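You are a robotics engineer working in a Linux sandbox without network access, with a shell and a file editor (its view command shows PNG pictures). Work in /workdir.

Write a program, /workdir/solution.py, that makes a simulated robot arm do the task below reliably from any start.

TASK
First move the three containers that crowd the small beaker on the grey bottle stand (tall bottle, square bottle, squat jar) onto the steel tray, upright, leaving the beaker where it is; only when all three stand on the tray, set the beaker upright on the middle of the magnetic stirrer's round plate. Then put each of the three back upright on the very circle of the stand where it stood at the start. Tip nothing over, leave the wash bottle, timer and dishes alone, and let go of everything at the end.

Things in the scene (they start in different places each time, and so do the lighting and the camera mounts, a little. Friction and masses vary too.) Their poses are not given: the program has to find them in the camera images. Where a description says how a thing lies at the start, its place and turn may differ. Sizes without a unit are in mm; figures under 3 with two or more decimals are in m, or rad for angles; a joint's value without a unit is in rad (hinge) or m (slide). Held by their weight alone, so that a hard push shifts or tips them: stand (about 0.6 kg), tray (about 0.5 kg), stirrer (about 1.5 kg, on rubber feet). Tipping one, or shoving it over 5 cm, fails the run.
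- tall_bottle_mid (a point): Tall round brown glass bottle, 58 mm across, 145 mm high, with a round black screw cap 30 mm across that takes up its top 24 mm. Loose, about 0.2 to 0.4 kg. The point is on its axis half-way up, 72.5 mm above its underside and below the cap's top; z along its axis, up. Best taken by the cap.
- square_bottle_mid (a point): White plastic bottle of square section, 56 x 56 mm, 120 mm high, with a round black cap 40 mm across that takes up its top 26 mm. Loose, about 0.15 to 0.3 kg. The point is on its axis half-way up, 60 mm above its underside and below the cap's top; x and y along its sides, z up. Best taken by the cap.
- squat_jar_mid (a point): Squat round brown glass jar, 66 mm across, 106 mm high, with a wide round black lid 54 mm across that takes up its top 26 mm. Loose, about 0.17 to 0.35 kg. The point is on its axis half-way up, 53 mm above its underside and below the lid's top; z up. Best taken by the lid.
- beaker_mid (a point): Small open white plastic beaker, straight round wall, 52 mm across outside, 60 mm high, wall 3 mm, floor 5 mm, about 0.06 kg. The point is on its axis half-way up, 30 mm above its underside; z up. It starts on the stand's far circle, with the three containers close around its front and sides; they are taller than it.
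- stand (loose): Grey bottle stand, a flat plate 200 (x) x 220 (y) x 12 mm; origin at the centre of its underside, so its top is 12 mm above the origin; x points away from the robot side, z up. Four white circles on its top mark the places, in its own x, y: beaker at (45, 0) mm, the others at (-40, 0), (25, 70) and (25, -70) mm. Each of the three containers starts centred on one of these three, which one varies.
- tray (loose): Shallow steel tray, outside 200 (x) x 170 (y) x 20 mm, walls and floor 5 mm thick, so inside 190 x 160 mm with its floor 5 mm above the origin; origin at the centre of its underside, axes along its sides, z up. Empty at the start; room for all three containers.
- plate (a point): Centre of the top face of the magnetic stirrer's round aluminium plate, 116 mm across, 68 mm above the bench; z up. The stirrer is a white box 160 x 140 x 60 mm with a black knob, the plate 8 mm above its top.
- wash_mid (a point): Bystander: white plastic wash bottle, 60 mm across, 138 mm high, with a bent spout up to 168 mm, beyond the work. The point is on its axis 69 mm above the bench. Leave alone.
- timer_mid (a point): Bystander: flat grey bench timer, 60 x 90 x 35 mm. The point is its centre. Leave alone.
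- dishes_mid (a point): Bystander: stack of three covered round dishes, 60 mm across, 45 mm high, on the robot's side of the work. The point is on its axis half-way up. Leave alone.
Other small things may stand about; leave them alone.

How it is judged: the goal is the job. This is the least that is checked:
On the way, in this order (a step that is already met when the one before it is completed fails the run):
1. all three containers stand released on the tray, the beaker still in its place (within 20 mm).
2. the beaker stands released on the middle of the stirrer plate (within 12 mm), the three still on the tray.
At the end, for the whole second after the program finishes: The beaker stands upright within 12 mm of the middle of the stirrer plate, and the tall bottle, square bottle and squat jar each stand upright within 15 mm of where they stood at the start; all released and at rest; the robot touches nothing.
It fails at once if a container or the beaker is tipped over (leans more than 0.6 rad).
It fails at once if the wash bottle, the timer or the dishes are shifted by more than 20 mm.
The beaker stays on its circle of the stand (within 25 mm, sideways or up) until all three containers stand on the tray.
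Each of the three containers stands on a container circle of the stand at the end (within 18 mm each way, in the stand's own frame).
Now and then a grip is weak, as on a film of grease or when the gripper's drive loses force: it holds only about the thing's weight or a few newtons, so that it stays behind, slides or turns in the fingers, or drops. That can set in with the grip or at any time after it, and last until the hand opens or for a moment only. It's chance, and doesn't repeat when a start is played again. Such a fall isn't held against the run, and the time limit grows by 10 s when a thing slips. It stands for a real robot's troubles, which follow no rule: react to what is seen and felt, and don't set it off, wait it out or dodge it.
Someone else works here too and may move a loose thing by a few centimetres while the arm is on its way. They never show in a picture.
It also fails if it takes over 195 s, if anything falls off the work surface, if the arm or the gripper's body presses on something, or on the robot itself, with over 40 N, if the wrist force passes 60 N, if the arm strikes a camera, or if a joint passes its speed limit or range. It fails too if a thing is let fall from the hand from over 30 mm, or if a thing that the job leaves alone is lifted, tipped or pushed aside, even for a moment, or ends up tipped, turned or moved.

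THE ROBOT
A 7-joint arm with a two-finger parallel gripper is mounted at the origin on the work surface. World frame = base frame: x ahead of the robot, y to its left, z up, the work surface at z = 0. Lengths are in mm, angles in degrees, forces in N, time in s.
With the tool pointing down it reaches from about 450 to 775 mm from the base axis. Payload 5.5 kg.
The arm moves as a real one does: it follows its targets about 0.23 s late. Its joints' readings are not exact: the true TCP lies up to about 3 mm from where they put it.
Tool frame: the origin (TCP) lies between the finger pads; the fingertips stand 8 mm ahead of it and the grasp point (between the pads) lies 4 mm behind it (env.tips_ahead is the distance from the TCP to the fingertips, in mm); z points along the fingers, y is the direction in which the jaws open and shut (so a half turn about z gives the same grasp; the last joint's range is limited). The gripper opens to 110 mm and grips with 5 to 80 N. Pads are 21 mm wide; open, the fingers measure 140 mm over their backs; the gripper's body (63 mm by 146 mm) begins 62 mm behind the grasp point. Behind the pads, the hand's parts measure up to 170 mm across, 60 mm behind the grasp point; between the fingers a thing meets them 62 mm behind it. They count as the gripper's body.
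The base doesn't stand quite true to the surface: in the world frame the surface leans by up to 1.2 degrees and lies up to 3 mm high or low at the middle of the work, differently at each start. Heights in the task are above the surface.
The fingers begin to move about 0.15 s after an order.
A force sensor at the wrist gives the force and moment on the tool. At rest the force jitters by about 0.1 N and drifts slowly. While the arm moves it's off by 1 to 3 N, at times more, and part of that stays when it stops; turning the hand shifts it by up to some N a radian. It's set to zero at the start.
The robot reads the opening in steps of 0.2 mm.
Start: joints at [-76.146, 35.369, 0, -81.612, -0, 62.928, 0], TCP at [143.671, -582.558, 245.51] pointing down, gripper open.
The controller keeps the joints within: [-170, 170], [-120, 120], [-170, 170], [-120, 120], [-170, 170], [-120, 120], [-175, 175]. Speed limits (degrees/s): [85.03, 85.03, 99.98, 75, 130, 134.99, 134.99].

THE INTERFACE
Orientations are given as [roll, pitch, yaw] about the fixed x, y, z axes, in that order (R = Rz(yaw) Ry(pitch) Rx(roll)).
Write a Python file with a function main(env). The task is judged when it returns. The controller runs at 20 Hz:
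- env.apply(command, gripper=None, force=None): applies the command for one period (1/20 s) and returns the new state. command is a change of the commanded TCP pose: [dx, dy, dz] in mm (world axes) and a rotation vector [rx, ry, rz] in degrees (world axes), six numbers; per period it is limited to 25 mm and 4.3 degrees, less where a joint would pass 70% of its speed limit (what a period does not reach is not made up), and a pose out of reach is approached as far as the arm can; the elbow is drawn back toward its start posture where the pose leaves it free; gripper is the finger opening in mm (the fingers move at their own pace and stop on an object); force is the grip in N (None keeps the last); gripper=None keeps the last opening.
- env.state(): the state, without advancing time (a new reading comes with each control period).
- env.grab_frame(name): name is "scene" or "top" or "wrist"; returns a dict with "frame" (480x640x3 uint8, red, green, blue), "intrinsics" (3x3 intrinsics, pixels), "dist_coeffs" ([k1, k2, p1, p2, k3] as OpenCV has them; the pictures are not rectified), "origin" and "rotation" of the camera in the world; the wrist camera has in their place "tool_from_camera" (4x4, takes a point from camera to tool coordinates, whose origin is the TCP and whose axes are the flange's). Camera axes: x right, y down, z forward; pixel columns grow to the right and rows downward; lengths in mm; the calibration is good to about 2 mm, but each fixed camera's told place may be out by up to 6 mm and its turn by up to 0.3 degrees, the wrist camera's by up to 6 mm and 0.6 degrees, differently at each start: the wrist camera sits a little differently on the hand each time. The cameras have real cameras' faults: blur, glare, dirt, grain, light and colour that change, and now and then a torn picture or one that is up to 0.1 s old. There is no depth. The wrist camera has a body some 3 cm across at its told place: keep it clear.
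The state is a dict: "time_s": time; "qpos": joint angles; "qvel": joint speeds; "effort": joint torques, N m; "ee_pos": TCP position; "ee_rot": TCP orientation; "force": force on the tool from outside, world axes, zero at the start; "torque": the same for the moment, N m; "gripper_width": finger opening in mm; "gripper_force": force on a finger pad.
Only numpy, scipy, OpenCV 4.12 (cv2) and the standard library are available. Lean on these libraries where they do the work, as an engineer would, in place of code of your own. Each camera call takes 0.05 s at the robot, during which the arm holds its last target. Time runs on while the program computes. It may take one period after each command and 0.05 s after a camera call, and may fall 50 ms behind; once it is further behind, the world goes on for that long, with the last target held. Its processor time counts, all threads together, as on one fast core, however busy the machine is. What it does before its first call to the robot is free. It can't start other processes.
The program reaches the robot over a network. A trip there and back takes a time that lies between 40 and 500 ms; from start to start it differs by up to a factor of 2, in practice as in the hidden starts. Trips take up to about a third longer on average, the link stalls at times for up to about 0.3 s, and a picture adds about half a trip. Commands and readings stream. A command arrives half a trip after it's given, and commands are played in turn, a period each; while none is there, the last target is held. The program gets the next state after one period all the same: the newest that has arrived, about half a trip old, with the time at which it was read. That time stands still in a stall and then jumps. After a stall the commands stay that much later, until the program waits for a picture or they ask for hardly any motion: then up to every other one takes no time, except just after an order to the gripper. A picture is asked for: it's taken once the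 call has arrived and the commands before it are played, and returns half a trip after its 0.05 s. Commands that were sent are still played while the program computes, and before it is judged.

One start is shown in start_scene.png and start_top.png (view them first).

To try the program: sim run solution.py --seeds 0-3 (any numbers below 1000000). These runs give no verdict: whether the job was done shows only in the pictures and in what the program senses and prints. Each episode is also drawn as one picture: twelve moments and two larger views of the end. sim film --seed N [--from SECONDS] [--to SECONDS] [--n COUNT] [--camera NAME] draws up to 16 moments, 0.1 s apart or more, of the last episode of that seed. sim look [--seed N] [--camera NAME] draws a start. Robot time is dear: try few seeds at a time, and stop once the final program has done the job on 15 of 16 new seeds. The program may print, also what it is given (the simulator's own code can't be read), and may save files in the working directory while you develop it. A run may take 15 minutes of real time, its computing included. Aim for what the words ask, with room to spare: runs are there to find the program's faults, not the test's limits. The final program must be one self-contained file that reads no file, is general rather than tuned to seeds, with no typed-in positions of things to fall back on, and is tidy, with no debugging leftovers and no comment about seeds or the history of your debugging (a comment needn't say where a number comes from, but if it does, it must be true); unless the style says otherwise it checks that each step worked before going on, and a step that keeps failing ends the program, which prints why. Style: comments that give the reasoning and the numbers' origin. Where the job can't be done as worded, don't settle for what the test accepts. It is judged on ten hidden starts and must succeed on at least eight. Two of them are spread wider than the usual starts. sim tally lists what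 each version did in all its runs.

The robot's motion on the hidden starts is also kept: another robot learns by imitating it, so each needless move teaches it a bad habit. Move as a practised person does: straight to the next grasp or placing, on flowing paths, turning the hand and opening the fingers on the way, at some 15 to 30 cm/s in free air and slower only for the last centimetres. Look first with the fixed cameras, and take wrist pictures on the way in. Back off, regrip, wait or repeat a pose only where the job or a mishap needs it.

View /workdir/start_scene.png

View /workdir/start_top.png

```bash
cd /workdir; ls -la; sim --help; sim run --help; sim look --help; sim film --help; nproc; python3 -c "import numpy, scipy, cv2; print(numpy.__version__, scipy.__version__, cv2.__version__)"
```

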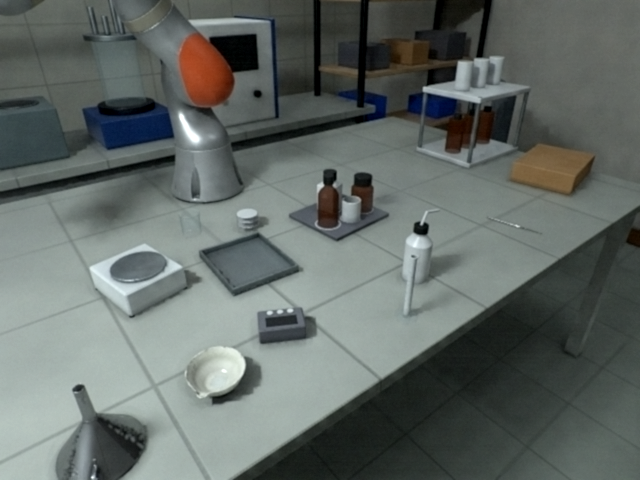

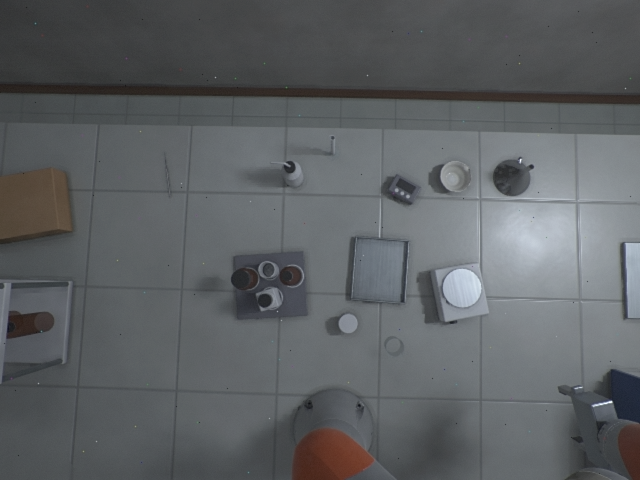

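```text
total 696
drwxr-xr-x  3 agent agent   4096 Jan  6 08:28 .
drwxr-xr-x 23 root  root    4096 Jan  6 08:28 ..
drwxr-xr-x  2 agent agent   4096 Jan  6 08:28 pics
-rw-r--r--  1 agent agent 370895 Jan  1  1970 start_scene.png
-rw-r--r--  1 agent agent 324281 Jan  1  1970 start_top.png
usage: sim [-h] {run,look,film,tally} ...

positional arguments:
  {run,look,film,tally}

options:
  -h, --help            show this help message and exit
usage: sim run [-h] [--seeds SEEDS] [--film] program

positional arguments:
  program

options:
  -h, --help     show this help message and exit
  --seeds SEEDS
  --film
usage: sim look [-h] [--seed SEED] [--camera CAMERA]

options:
  -h, --help       show this help message and exit
  --seed SEED
  --camera CAMERA
usage: sim film [-h] [--seed SEED] [--from START] [--to STOP] [--n N]
                [--camera CAMERA]

options:
  -h, --help       show this help message and exit
  --seed SEED
  --from START
  --to STOP
  --n N
  --camera CAMERA
4
2.3.5 1.16.1 4.12.0
```

```bash
cd /workdir; mkdir -p d; cat > probe.py <<'E'
import numpy as np, cv2, pickle, time, os
def main(env):
    s=env.state(); print(s); print(env.tips_ahead, [a for a in dir(env) if not a.startswith('__')])
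    out={'s':s}
    for n in ('scene','top','wrist'):
        out[n]=[]
        for k in range(3):
            f=env.grab_frame(n); out[n].append(f)
        print(n,{k:v for k,v in f.items() if k!='frame'}, env.state()['time_s'])
    i=len([x for x in os.listdir('/workdir/d') if x.startswith('p')])
    pickle.dump(out,open('/workdir/d/p%d_%d.pkl'%(i,os.getpid()),'wb'))
E
time sim run probe.py --seeds 0-1; ls d pics
```

```text
seed 0: ran (3.21 s)
  peaks (forces smoothed over 0.04 s; joint_speed as a share of its limit): {'wrist_N': 0.02, 'joint_speed': 0.0}
  printed:
    {'time_s': 0.0, 'qpos': array([-7.61474458e+01,  3.53679359e+01,  2.59637285e-03, -8.16115669e+01,
           -3.10157717e-07,  6.29244252e+01,  2.55854634e-03]), 'qvel': array([-0.21818797, -0.09208195, -0.18084687, -0.01247448,  0.09800024,
            0.33369926,  0.04317773]), 'effort': array([-1.29299268e-01, -5.96314882e+01, -5.71295866e-01,  2.48781248e+01,
           -6.59860570e-01, -3.18297260e-02,  1.25145248e-02]), 'ee_pos': array([ 143.68752763, -582.57794075,  245.52147634]), 'ee_rot': array([1.79998493e+02, 9.60720062e-02, 1.03852110e+02]), 'force': array([0., 0., 0.]), 'torque': array([-0.00146493, -0.00094757, -0.00220349]), 'gripper_force': 0.0, 'gripper_width': 110.432}
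    8.0 ['Unreachable', 'apply', 'grab_frame', 'state', 'tips_ahead']
    scene {'intrinsics': array([[439.52,   0.  , 319.5 ],
           [  0.  , 439.52, 239.5 ],
           [  0.  ,   0.  ,   1.  ]]), 'dist_coeffs': array([-0.05,  0.06,  0.  ,  0.  ,  0.  ]), 'origin': array([1280.48605246, -556.09812011,  607.22750246]), 'rotation': array([-120.34137258,   -0.63910088,   50.66028984])} 0.575
    top {'intrinsics': array([[391.65,   0.  , 327.07],
           [  0.  , 391.16, 241.83],
           [  0.  ,   0.  ,   1.  ]]), 'dist_coeffs': array([-0.05285,  0.06207,  0.00023,  0.00036, -0.02104]), 'origin': array([ 4.64389357e+02, -3.99522047e-01,  1.21424953e+03]), 'rotation': array([-173.46856755,    0.52160164,  -90.42057233])} 1.2417
    wrist {'intrinsics': array([[432.85333333,   0.        , 319.5       ],
           [  0.        , 434.        , 239.5       ],
           [  0.        ,   0.        ,   1.        ]]), 'dist_coeffs': array([-0.06652,  0.06   ,  0.     ,  0.     ,  0.     ]), 'tool_from_camera': array([[ 6.57489719e-04,  9.57844952e-01,  2.87284902e-01,
            -7.37556162e+01],
           [-9.99999782e-01,  6.45405866e-04,  1.36766063e-04,
            -1.67513199e+01],
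           [-5.44146775e-05, -2.87284929e-01,  9.57845168e-01,
            -1.28848463e+02],
           [ 0.00000000e+00,  0.00000000e+00,  0.00000000e+00,
             1.00000000e+00]])} 1.8333
seed 1: ran (3.27 s)
  peaks (forces smoothed over 0.04 s; joint_speed as a share of its limit): {'wrist_N': 0.05, 'joint_speed': 0.0}
  printed:
    {'time_s': 0.0, 'qpos': array([-7.61458024e+01,  3.53694438e+01,  3.13999061e-04, -8.16132022e+01,
            4.59455131e-04,  6.29287696e+01, -6.84722057e-04]), 'qvel': array([-0.20196543, -0.0132707 ,  0.24527567,  0.17364131,  0.13710934,
            0.21298697,  0.09379924]), 'effort': array([ 9.93807877e-01, -5.98851044e+01, -2.11740126e-02,  2.47646596e+01,
           -5.88456129e-01,  4.69767548e-04,  1.23296549e-02]), 'ee_pos': array([ 143.67581498, -582.54277692,  245.49546509]), 'ee_rot': array([1.79999410e+02, 8.85845063e-02, 1.03854929e+02]), 'force': array([0., 0., 0.]), 'torque': array([ 0.00217442, -0.00497498,  0.0014719 ]), 'gripper_force': 0.0, 'gripper_width': 110.432}
    8.0 ['Unreachable', 'apply', 'grab_frame', 'state', 'tips_ahead']
    scene {'intrinsics': array([[439.52,   0.  , 319.5 ],
           [  0.  , 439.52, 239.5 ],
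           [  0.  ,   0.  ,   1.  ]]), 'dist_coeffs': array([-0.05,  0.06,  0.  ,  0.  ,  0.  ]), 'origin': array([1292.44679498, -570.09492645,  561.70784909]), 'rotation': array([-117.98883563,    0.18608439,   49.53542694])} 0.525
    top {'intrinsics': array([[391.65,   0.  , 327.07],
           [  0.  , 391.16, 241.83],
           [  0.  ,   0.  ,   1.  ]]), 'dist_coeffs': array([-0.05285,  0.06207,  0.00023,  0.00036, -0.02104]), 'origin': array([ 466.90474711,   25.0435621 , 1234.77760415]), 'rotation': array([-1.73861745e+02,  9.99857585e-02, -9.11510877e+01])} 1.2333
    wrist {'intrinsics': array([[432.85333333,   0.        , 319.5       ],
           [  0.        , 434.        , 239.5       ],
           [  0.        ,   0.        ,   1.        ]]), 'dist_coeffs': array([-0.06652,  0.06   ,  0.     ,  0.     ,  0.     ]), 'tool_from_camera': array([[ 6.57489719e-04,  9.57844952e-01,  2.87284902e-01,
            -7.37562661e+01],
           [-9.99999782e-01,  6.45405866e-04,  1.36766063e-04,
            -1.67475343e+01],
           [-5.44146775e-05, -2.87284929e-01,  9.57845168e-01,
            -1.28855017e+02],
           [ 0.00000000e+00,  0.00000000e+00,  0.00000000e+00,
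             1.00000000e+00]])} 1.9167
2 run
d:
p0_885.pkl
p1_887.pkl

pics:

real	0m11.133s
user	0m0.029s
sys	0m0.017s
```

```bash
cd /workdir; sim run probe.py --seeds 2-15 | grep -E "^seed|scene|top|origin" | cut -c1-220 | grep -E "seed|origin"; ls d pics; cat > mont.py <<'E'
import pickle,glob,cv2,numpy as np
fs=sorted(glob.glob('d/p*.pkl'),key=lambda f:int(f.split('/p')[1].split('_')[0]))
D=[pickle.load(open(f,'rb')) for f in fs]
for n in('top','scene'):
  for b in range(0,16,8):
    ims=[]
    for d in D[b:b+8]:
        im=d[n][0]['frame'][:,:,::-1]
        im=im[130:380,130:530] if n=='top' else im[130:380,50:450]
        ims.append(cv2.resize(im,None,fx=1.6,fy=1.6,interpolation=cv2.INTER_CUBIC))
    cv2.imwrite(f'm_{n}{b}.png',np.vstack([np.hstack(ims[i:i+2]) for i in range(0,8,2)]))
cv2.imwrite('w.png',D[0]['wrist'][0]['frame'][:,:,::-1])
E
python3 mont.py
```

```text
seed 2: ran (2.98 s)
           [  0.  ,   0.  ,   1.  ]]), 'dist_coeffs': array([-0.05,  0.06,  0.  ,  0.  ,  0.  ]), 'origin': array([1297.4822412 , -551.38629756,  590.96449556]), 'rotation': array([-120.230035  ,    0.46358661,   51.1316
           [  0.  ,   0.  ,   1.  ]]), 'dist_coeffs': array([-0.05285,  0.06207,  0.00023,  0.00036, -0.02104]), 'origin': array([ 453.53904312,   23.47300735, 1237.15871939]), 'rotation': array([-172.98038542,   -0.7297
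seed 3: ran (3.29 s)
           [  0.  ,   0.  ,   1.  ]]), 'dist_coeffs': array([-0.05,  0.06,  0.  ,  0.  ,  0.  ]), 'origin': array([1286.85094676, -562.05038911,  606.54663388]), 'rotation': array([-121.25963806,   -0.64459771,   50.9141
           [  0.  ,   0.  ,   1.  ]]), 'dist_coeffs': array([-0.05285,  0.06207,  0.00023,  0.00036, -0.02104]), 'origin': array([ 446.37779247,   16.72897296, 1234.06765355]), 'rotation': array([-173.75660344,    0.7627
seed 4: ran (2.63 s)
           [  0.  ,   0.  ,   1.  ]]), 'dist_coeffs': array([-0.05,  0.06,  0.  ,  0.  ,  0.  ]), 'origin': array([1303.38745242, -531.3951944 ,  594.4229078 ]), 'rotation': array([-118.79357268,    1.18255819,   51.3858
           [  0.  ,   0.  ,   1.  ]]), 'dist_coeffs': array([-0.05285,  0.06207,  0.00023,  0.00036, -0.02104]), 'origin': array([ 462.07960153,   14.95893082, 1240.71254407]), 'rotation': array([-173.42302271,    0.6263
seed 5: ran (3.15 s)
           [  0.  ,   0.  ,   1.  ]]), 'dist_coeffs': array([-0.05,  0.06,  0.  ,  0.  ,  0.  ]), 'origin': array([1286.81565727, -571.66895774,  585.8195811 ]), 'rotation': array([-119.14156087,   -1.73643182,   50.3868
           [  0.  ,   0.  ,   1.  ]]), 'dist_coeffs': array([-0.05285,  0.06207,  0.00023,  0.00036, -0.02104]), 'origin': array([ 456.86967702,   14.50840773, 1223.06302404]), 'rotation': array([-1.73734128e+02, -9.0903
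seed 6: ran (3.1 s)
           [  0.  ,   0.  ,   1.  ]]), 'dist_coeffs': array([-0.05,  0.06,  0.  ,  0.  ,  0.  ]), 'origin': array([1290.47970267, -557.1862786 ,  594.15972328]), 'rotation': array([-119.35787235,    0.16645468,   50.0653
           [  0.  ,   0.  ,   1.  ]]), 'dist_coeffs': array([-0.05285,  0.06207,  0.00023,  0.00036, -0.02104]), 'origin': array([ 501.09160375,    5.26306955, 1229.91964947]), 'rotation': array([-1.75189725e+02,  4.3112
seed 7: ran (3.22 s)
           [  0.  ,   0.  ,   1.  ]]), 'dist_coeffs': array([-0.05,  0.06,  0.  ,  0.  ,  0.  ]), 'origin': array([1269.15007275, -575.77032952,  570.35522079]), 'rotation': array([-119.0810187 ,    0.43180087,   48.9488
           [  0.  ,   0.  ,   1.  ]]), 'dist_coeffs': array([-0.05285,  0.06207,  0.00023,  0.00036, -0.02104]), 'origin': array([ 431.86005265,   -5.49734676, 1216.51687908]), 'rotation': array([-172.13975634,    1.6631
seed 8: ran (2.65 s)
           [  0.  ,   0.  ,   1.  ]]), 'dist_coeffs': array([-0.05,  0.06,  0.  ,  0.  ,  0.  ]), 'origin': array([1317.52752596, -549.13798284,  567.43621346]), 'rotation': array([-117.7393177 ,    1.09007573,   52.1771
           [  0.  ,   0.  ,   1.  ]]), 'dist_coeffs': array([-0.05285,  0.06207,  0.00023,  0.00036, -0.02104]), 'origin': array([ 486.97063411,   34.19940405, 1229.07869839]), 'rotation': array([-174.8503454 ,   -1.6467
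seed 9: ran (2.85 s)
           [  0.  ,   0.  ,   1.  ]]), 'dist_coeffs': array([-0.05,  0.06,  0.  ,  0.  ,  0.  ]), 'origin': array([1295.61307969, -538.1263118 ,  577.6702624 ]), 'rotation': array([-118.38968143,    0.4670147 ,   50.2678
           [  0.  ,   0.  ,   1.  ]]), 'dist_coeffs': array([-0.05285,  0.06207,  0.00023,  0.00036, -0.02104]), 'origin': array([ 473.47643909,   31.83714978, 1238.284162  ]), 'rotation': array([-173.67359128,   -0.5216
seed 10: ran (3.09 s)
           [  0.  ,   0.  ,   1.  ]]), 'dist_coeffs': array([-0.05,  0.06,  0.  ,  0.  ,  0.  ]), 'origin': array([1291.43743497, -548.86921667,  583.00053706]), 'rotation': array([-1.20037756e+02, -5.32586893e-02,  4.95
           [  0.  ,   0.  ,   1.  ]]), 'dist_coeffs': array([-0.05285,  0.06207,  0.00023,  0.00036, -0.02104]), 'origin': array([ 500.19497158,    4.53388602, 1245.76061464]), 'rotation': array([-1.76492902e+02, -1.2492
seed 11: ran (3.26 s)
           [  0.  ,   0.  ,   1.  ]]), 'dist_coeffs': array([-0.05,  0.06,  0.  ,  0.  ,  0.  ]), 'origin': array([1270.3491209 , -528.95496226,  602.48462228]), 'rotation': array([-1.21062548e+02,  5.73567858e-02,  5.18
           [  0.  ,   0.  ,   1.  ]]), 'dist_coeffs': array([-0.05285,  0.06207,  0.00023,  0.00036, -0.02104]), 'origin': array([ 443.78042173,   23.69109203, 1239.55330208]), 'rotation': array([-172.92053057,    0.4386
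seed 12: ran (3.21 s)
           [  0.  ,   0.  ,   1.  ]]), 'dist_coeffs': array([-0.05,  0.06,  0.  ,  0.  ,  0.  ]), 'origin': array([1278.6948601 , -537.62187174,  622.68170791]), 'rotation': array([-121.62771341,   -0.92253123,   51.8357
           [  0.  ,   0.  ,   1.  ]]), 'dist_coeffs': array([-0.05285,  0.06207,  0.00023,  0.00036, -0.02104]), 'origin': array([ 449.94306313,   42.05316096, 1225.39086693]), 'rotation': array([-173.00070818,   -1.4031
seed 13: ran (3.27 s)
           [  0.  ,   0.  ,   1.  ]]), 'dist_coeffs': array([-0.05,  0.06,  0.  ,  0.  ,  0.  ]), 'origin': array([1311.34905334, -551.43499112,  589.23923256]), 'rotation': array([-118.65718484,    0.88118274,   51.4823
           [  0.  ,   0.  ,   1.  ]]), 'dist_coeffs': array([-0.05285,  0.06207,  0.00023,  0.00036, -0.02104]), 'origin': array([ 495.16810637,   14.05679615, 1240.68618871]), 'rotation': array([-175.29223819,    0.4664
seed 14: ran (3.27 s)
           [  0.  ,   0.  ,   1.  ]]), 'dist_coeffs': array([-0.05,  0.06,  0.  ,  0.  ,  0.  ]), 'origin': array([1293.53971699, -555.09529982,  601.2079219 ]), 'rotation': array([-120.25987011,   -1.26704954,   50.6194
           [  0.  ,   0.  ,   1.  ]]), 'dist_coeffs': array([-0.05285,  0.06207,  0.00023,  0.00036, -0.02104]), 'origin': array([ 466.26889033,   32.4567268 , 1229.07410608]), 'rotation': array([-174.88410845,   -0.9924
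seed 15: ran (2.73 s)
           [  0.  ,   0.  ,   1.  ]]), 'dist_coeffs': array([-0.05,  0.06,  0.  ,  0.  ,  0.  ]), 'origin': array([1280.15119187, -582.84543427,  573.52871208]), 'rotation': array([-118.49336993,   -2.27587461,   49.4111
           [  0.  ,   0.  ,   1.  ]]), 'dist_coeffs': array([-0.05285,  0.06207,  0.00023,  0.00036, -0.02104]), 'origin': array([ 449.45885511,    8.69700741, 1235.0376085 ]), 'rotation': array([-173.58331357,    1.1663
d:
p0_885.pkl
p10_5632.pkl
p11_5638.pkl
p12_5635.pkl
p13_5641.pkl
p14_7460.pkl
p15_7463.pkl
p1_887.pkl
p2_1926.pkl
p3_1934.pkl
p4_1925.pkl
p5_1927.pkl
p6_3810.pkl
p7_3813.pkl
p8_3806.pkl
p9_3804.pkl

pics:
```

View /workdir/m_top0.png

View /workdir/m_top8.png

View /workdir/m_scene0.png

View /workdir/m_scene8.png

View /workdir/w.png

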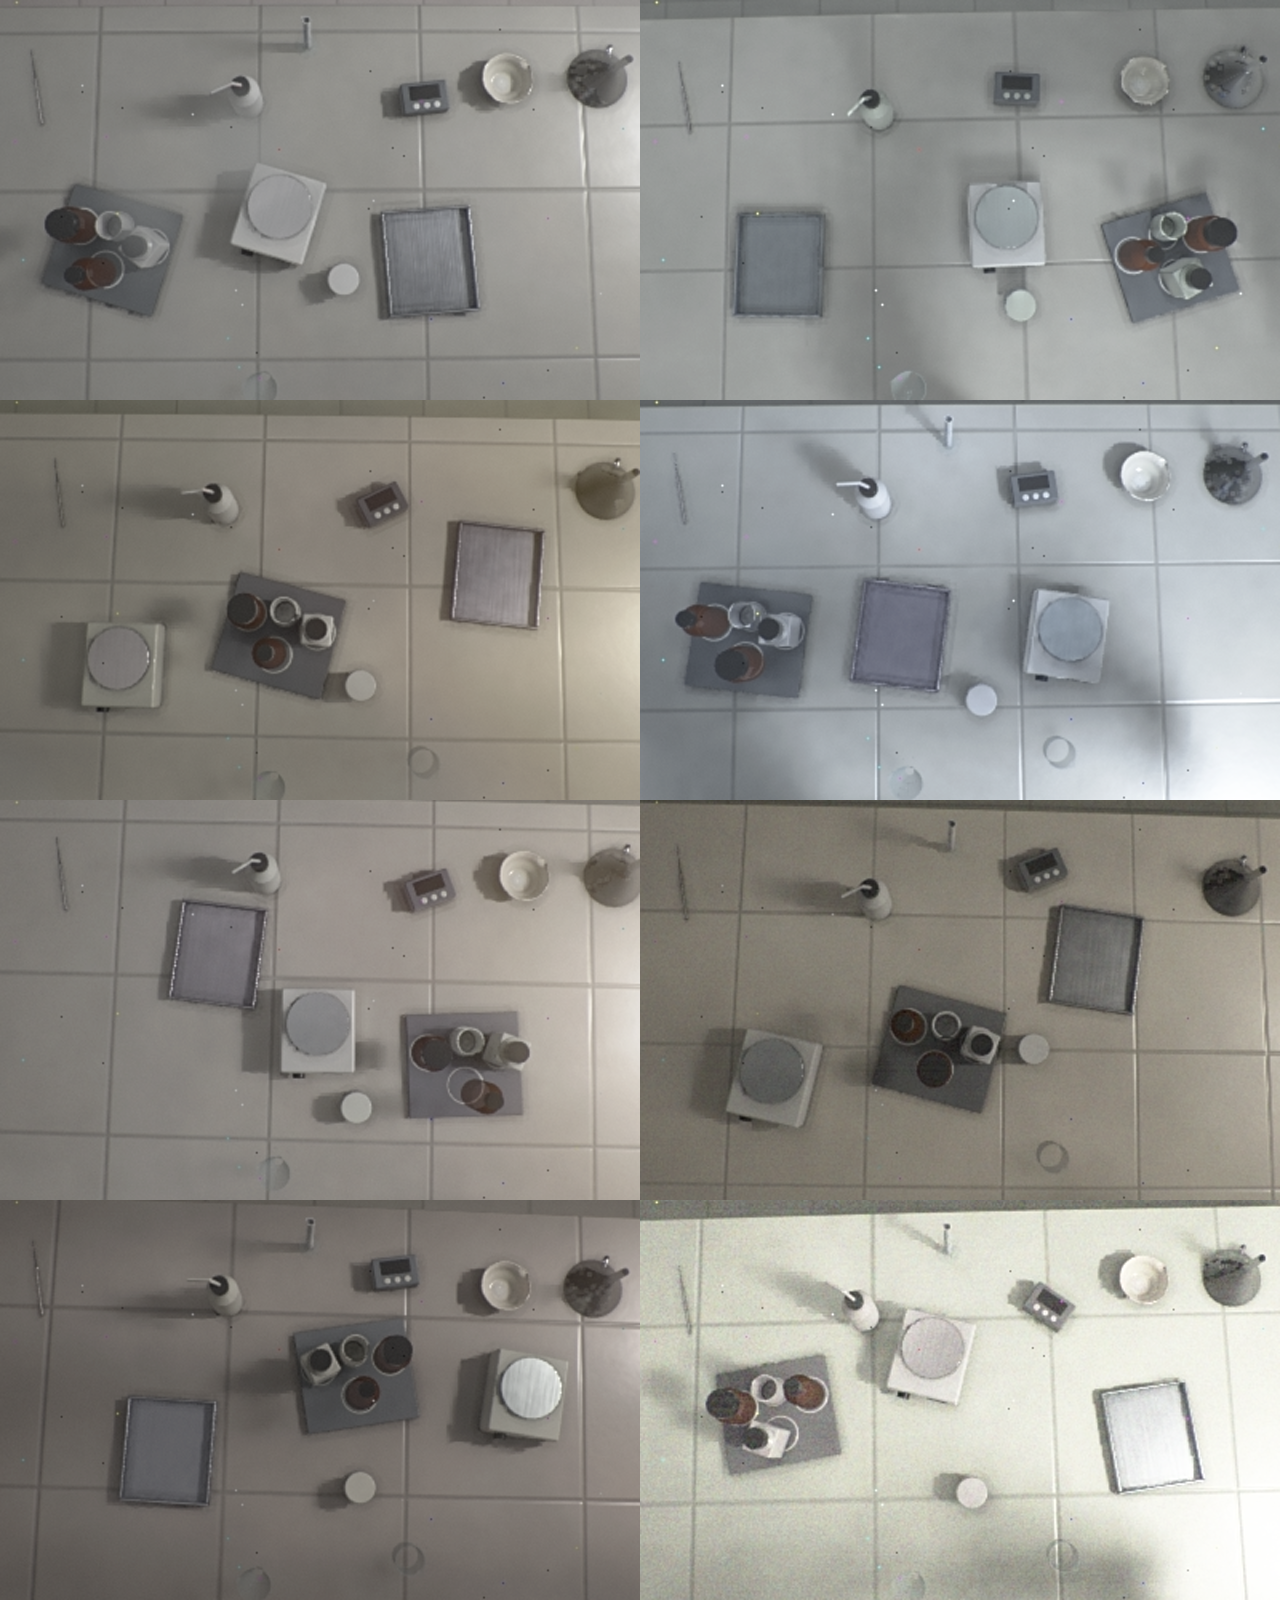

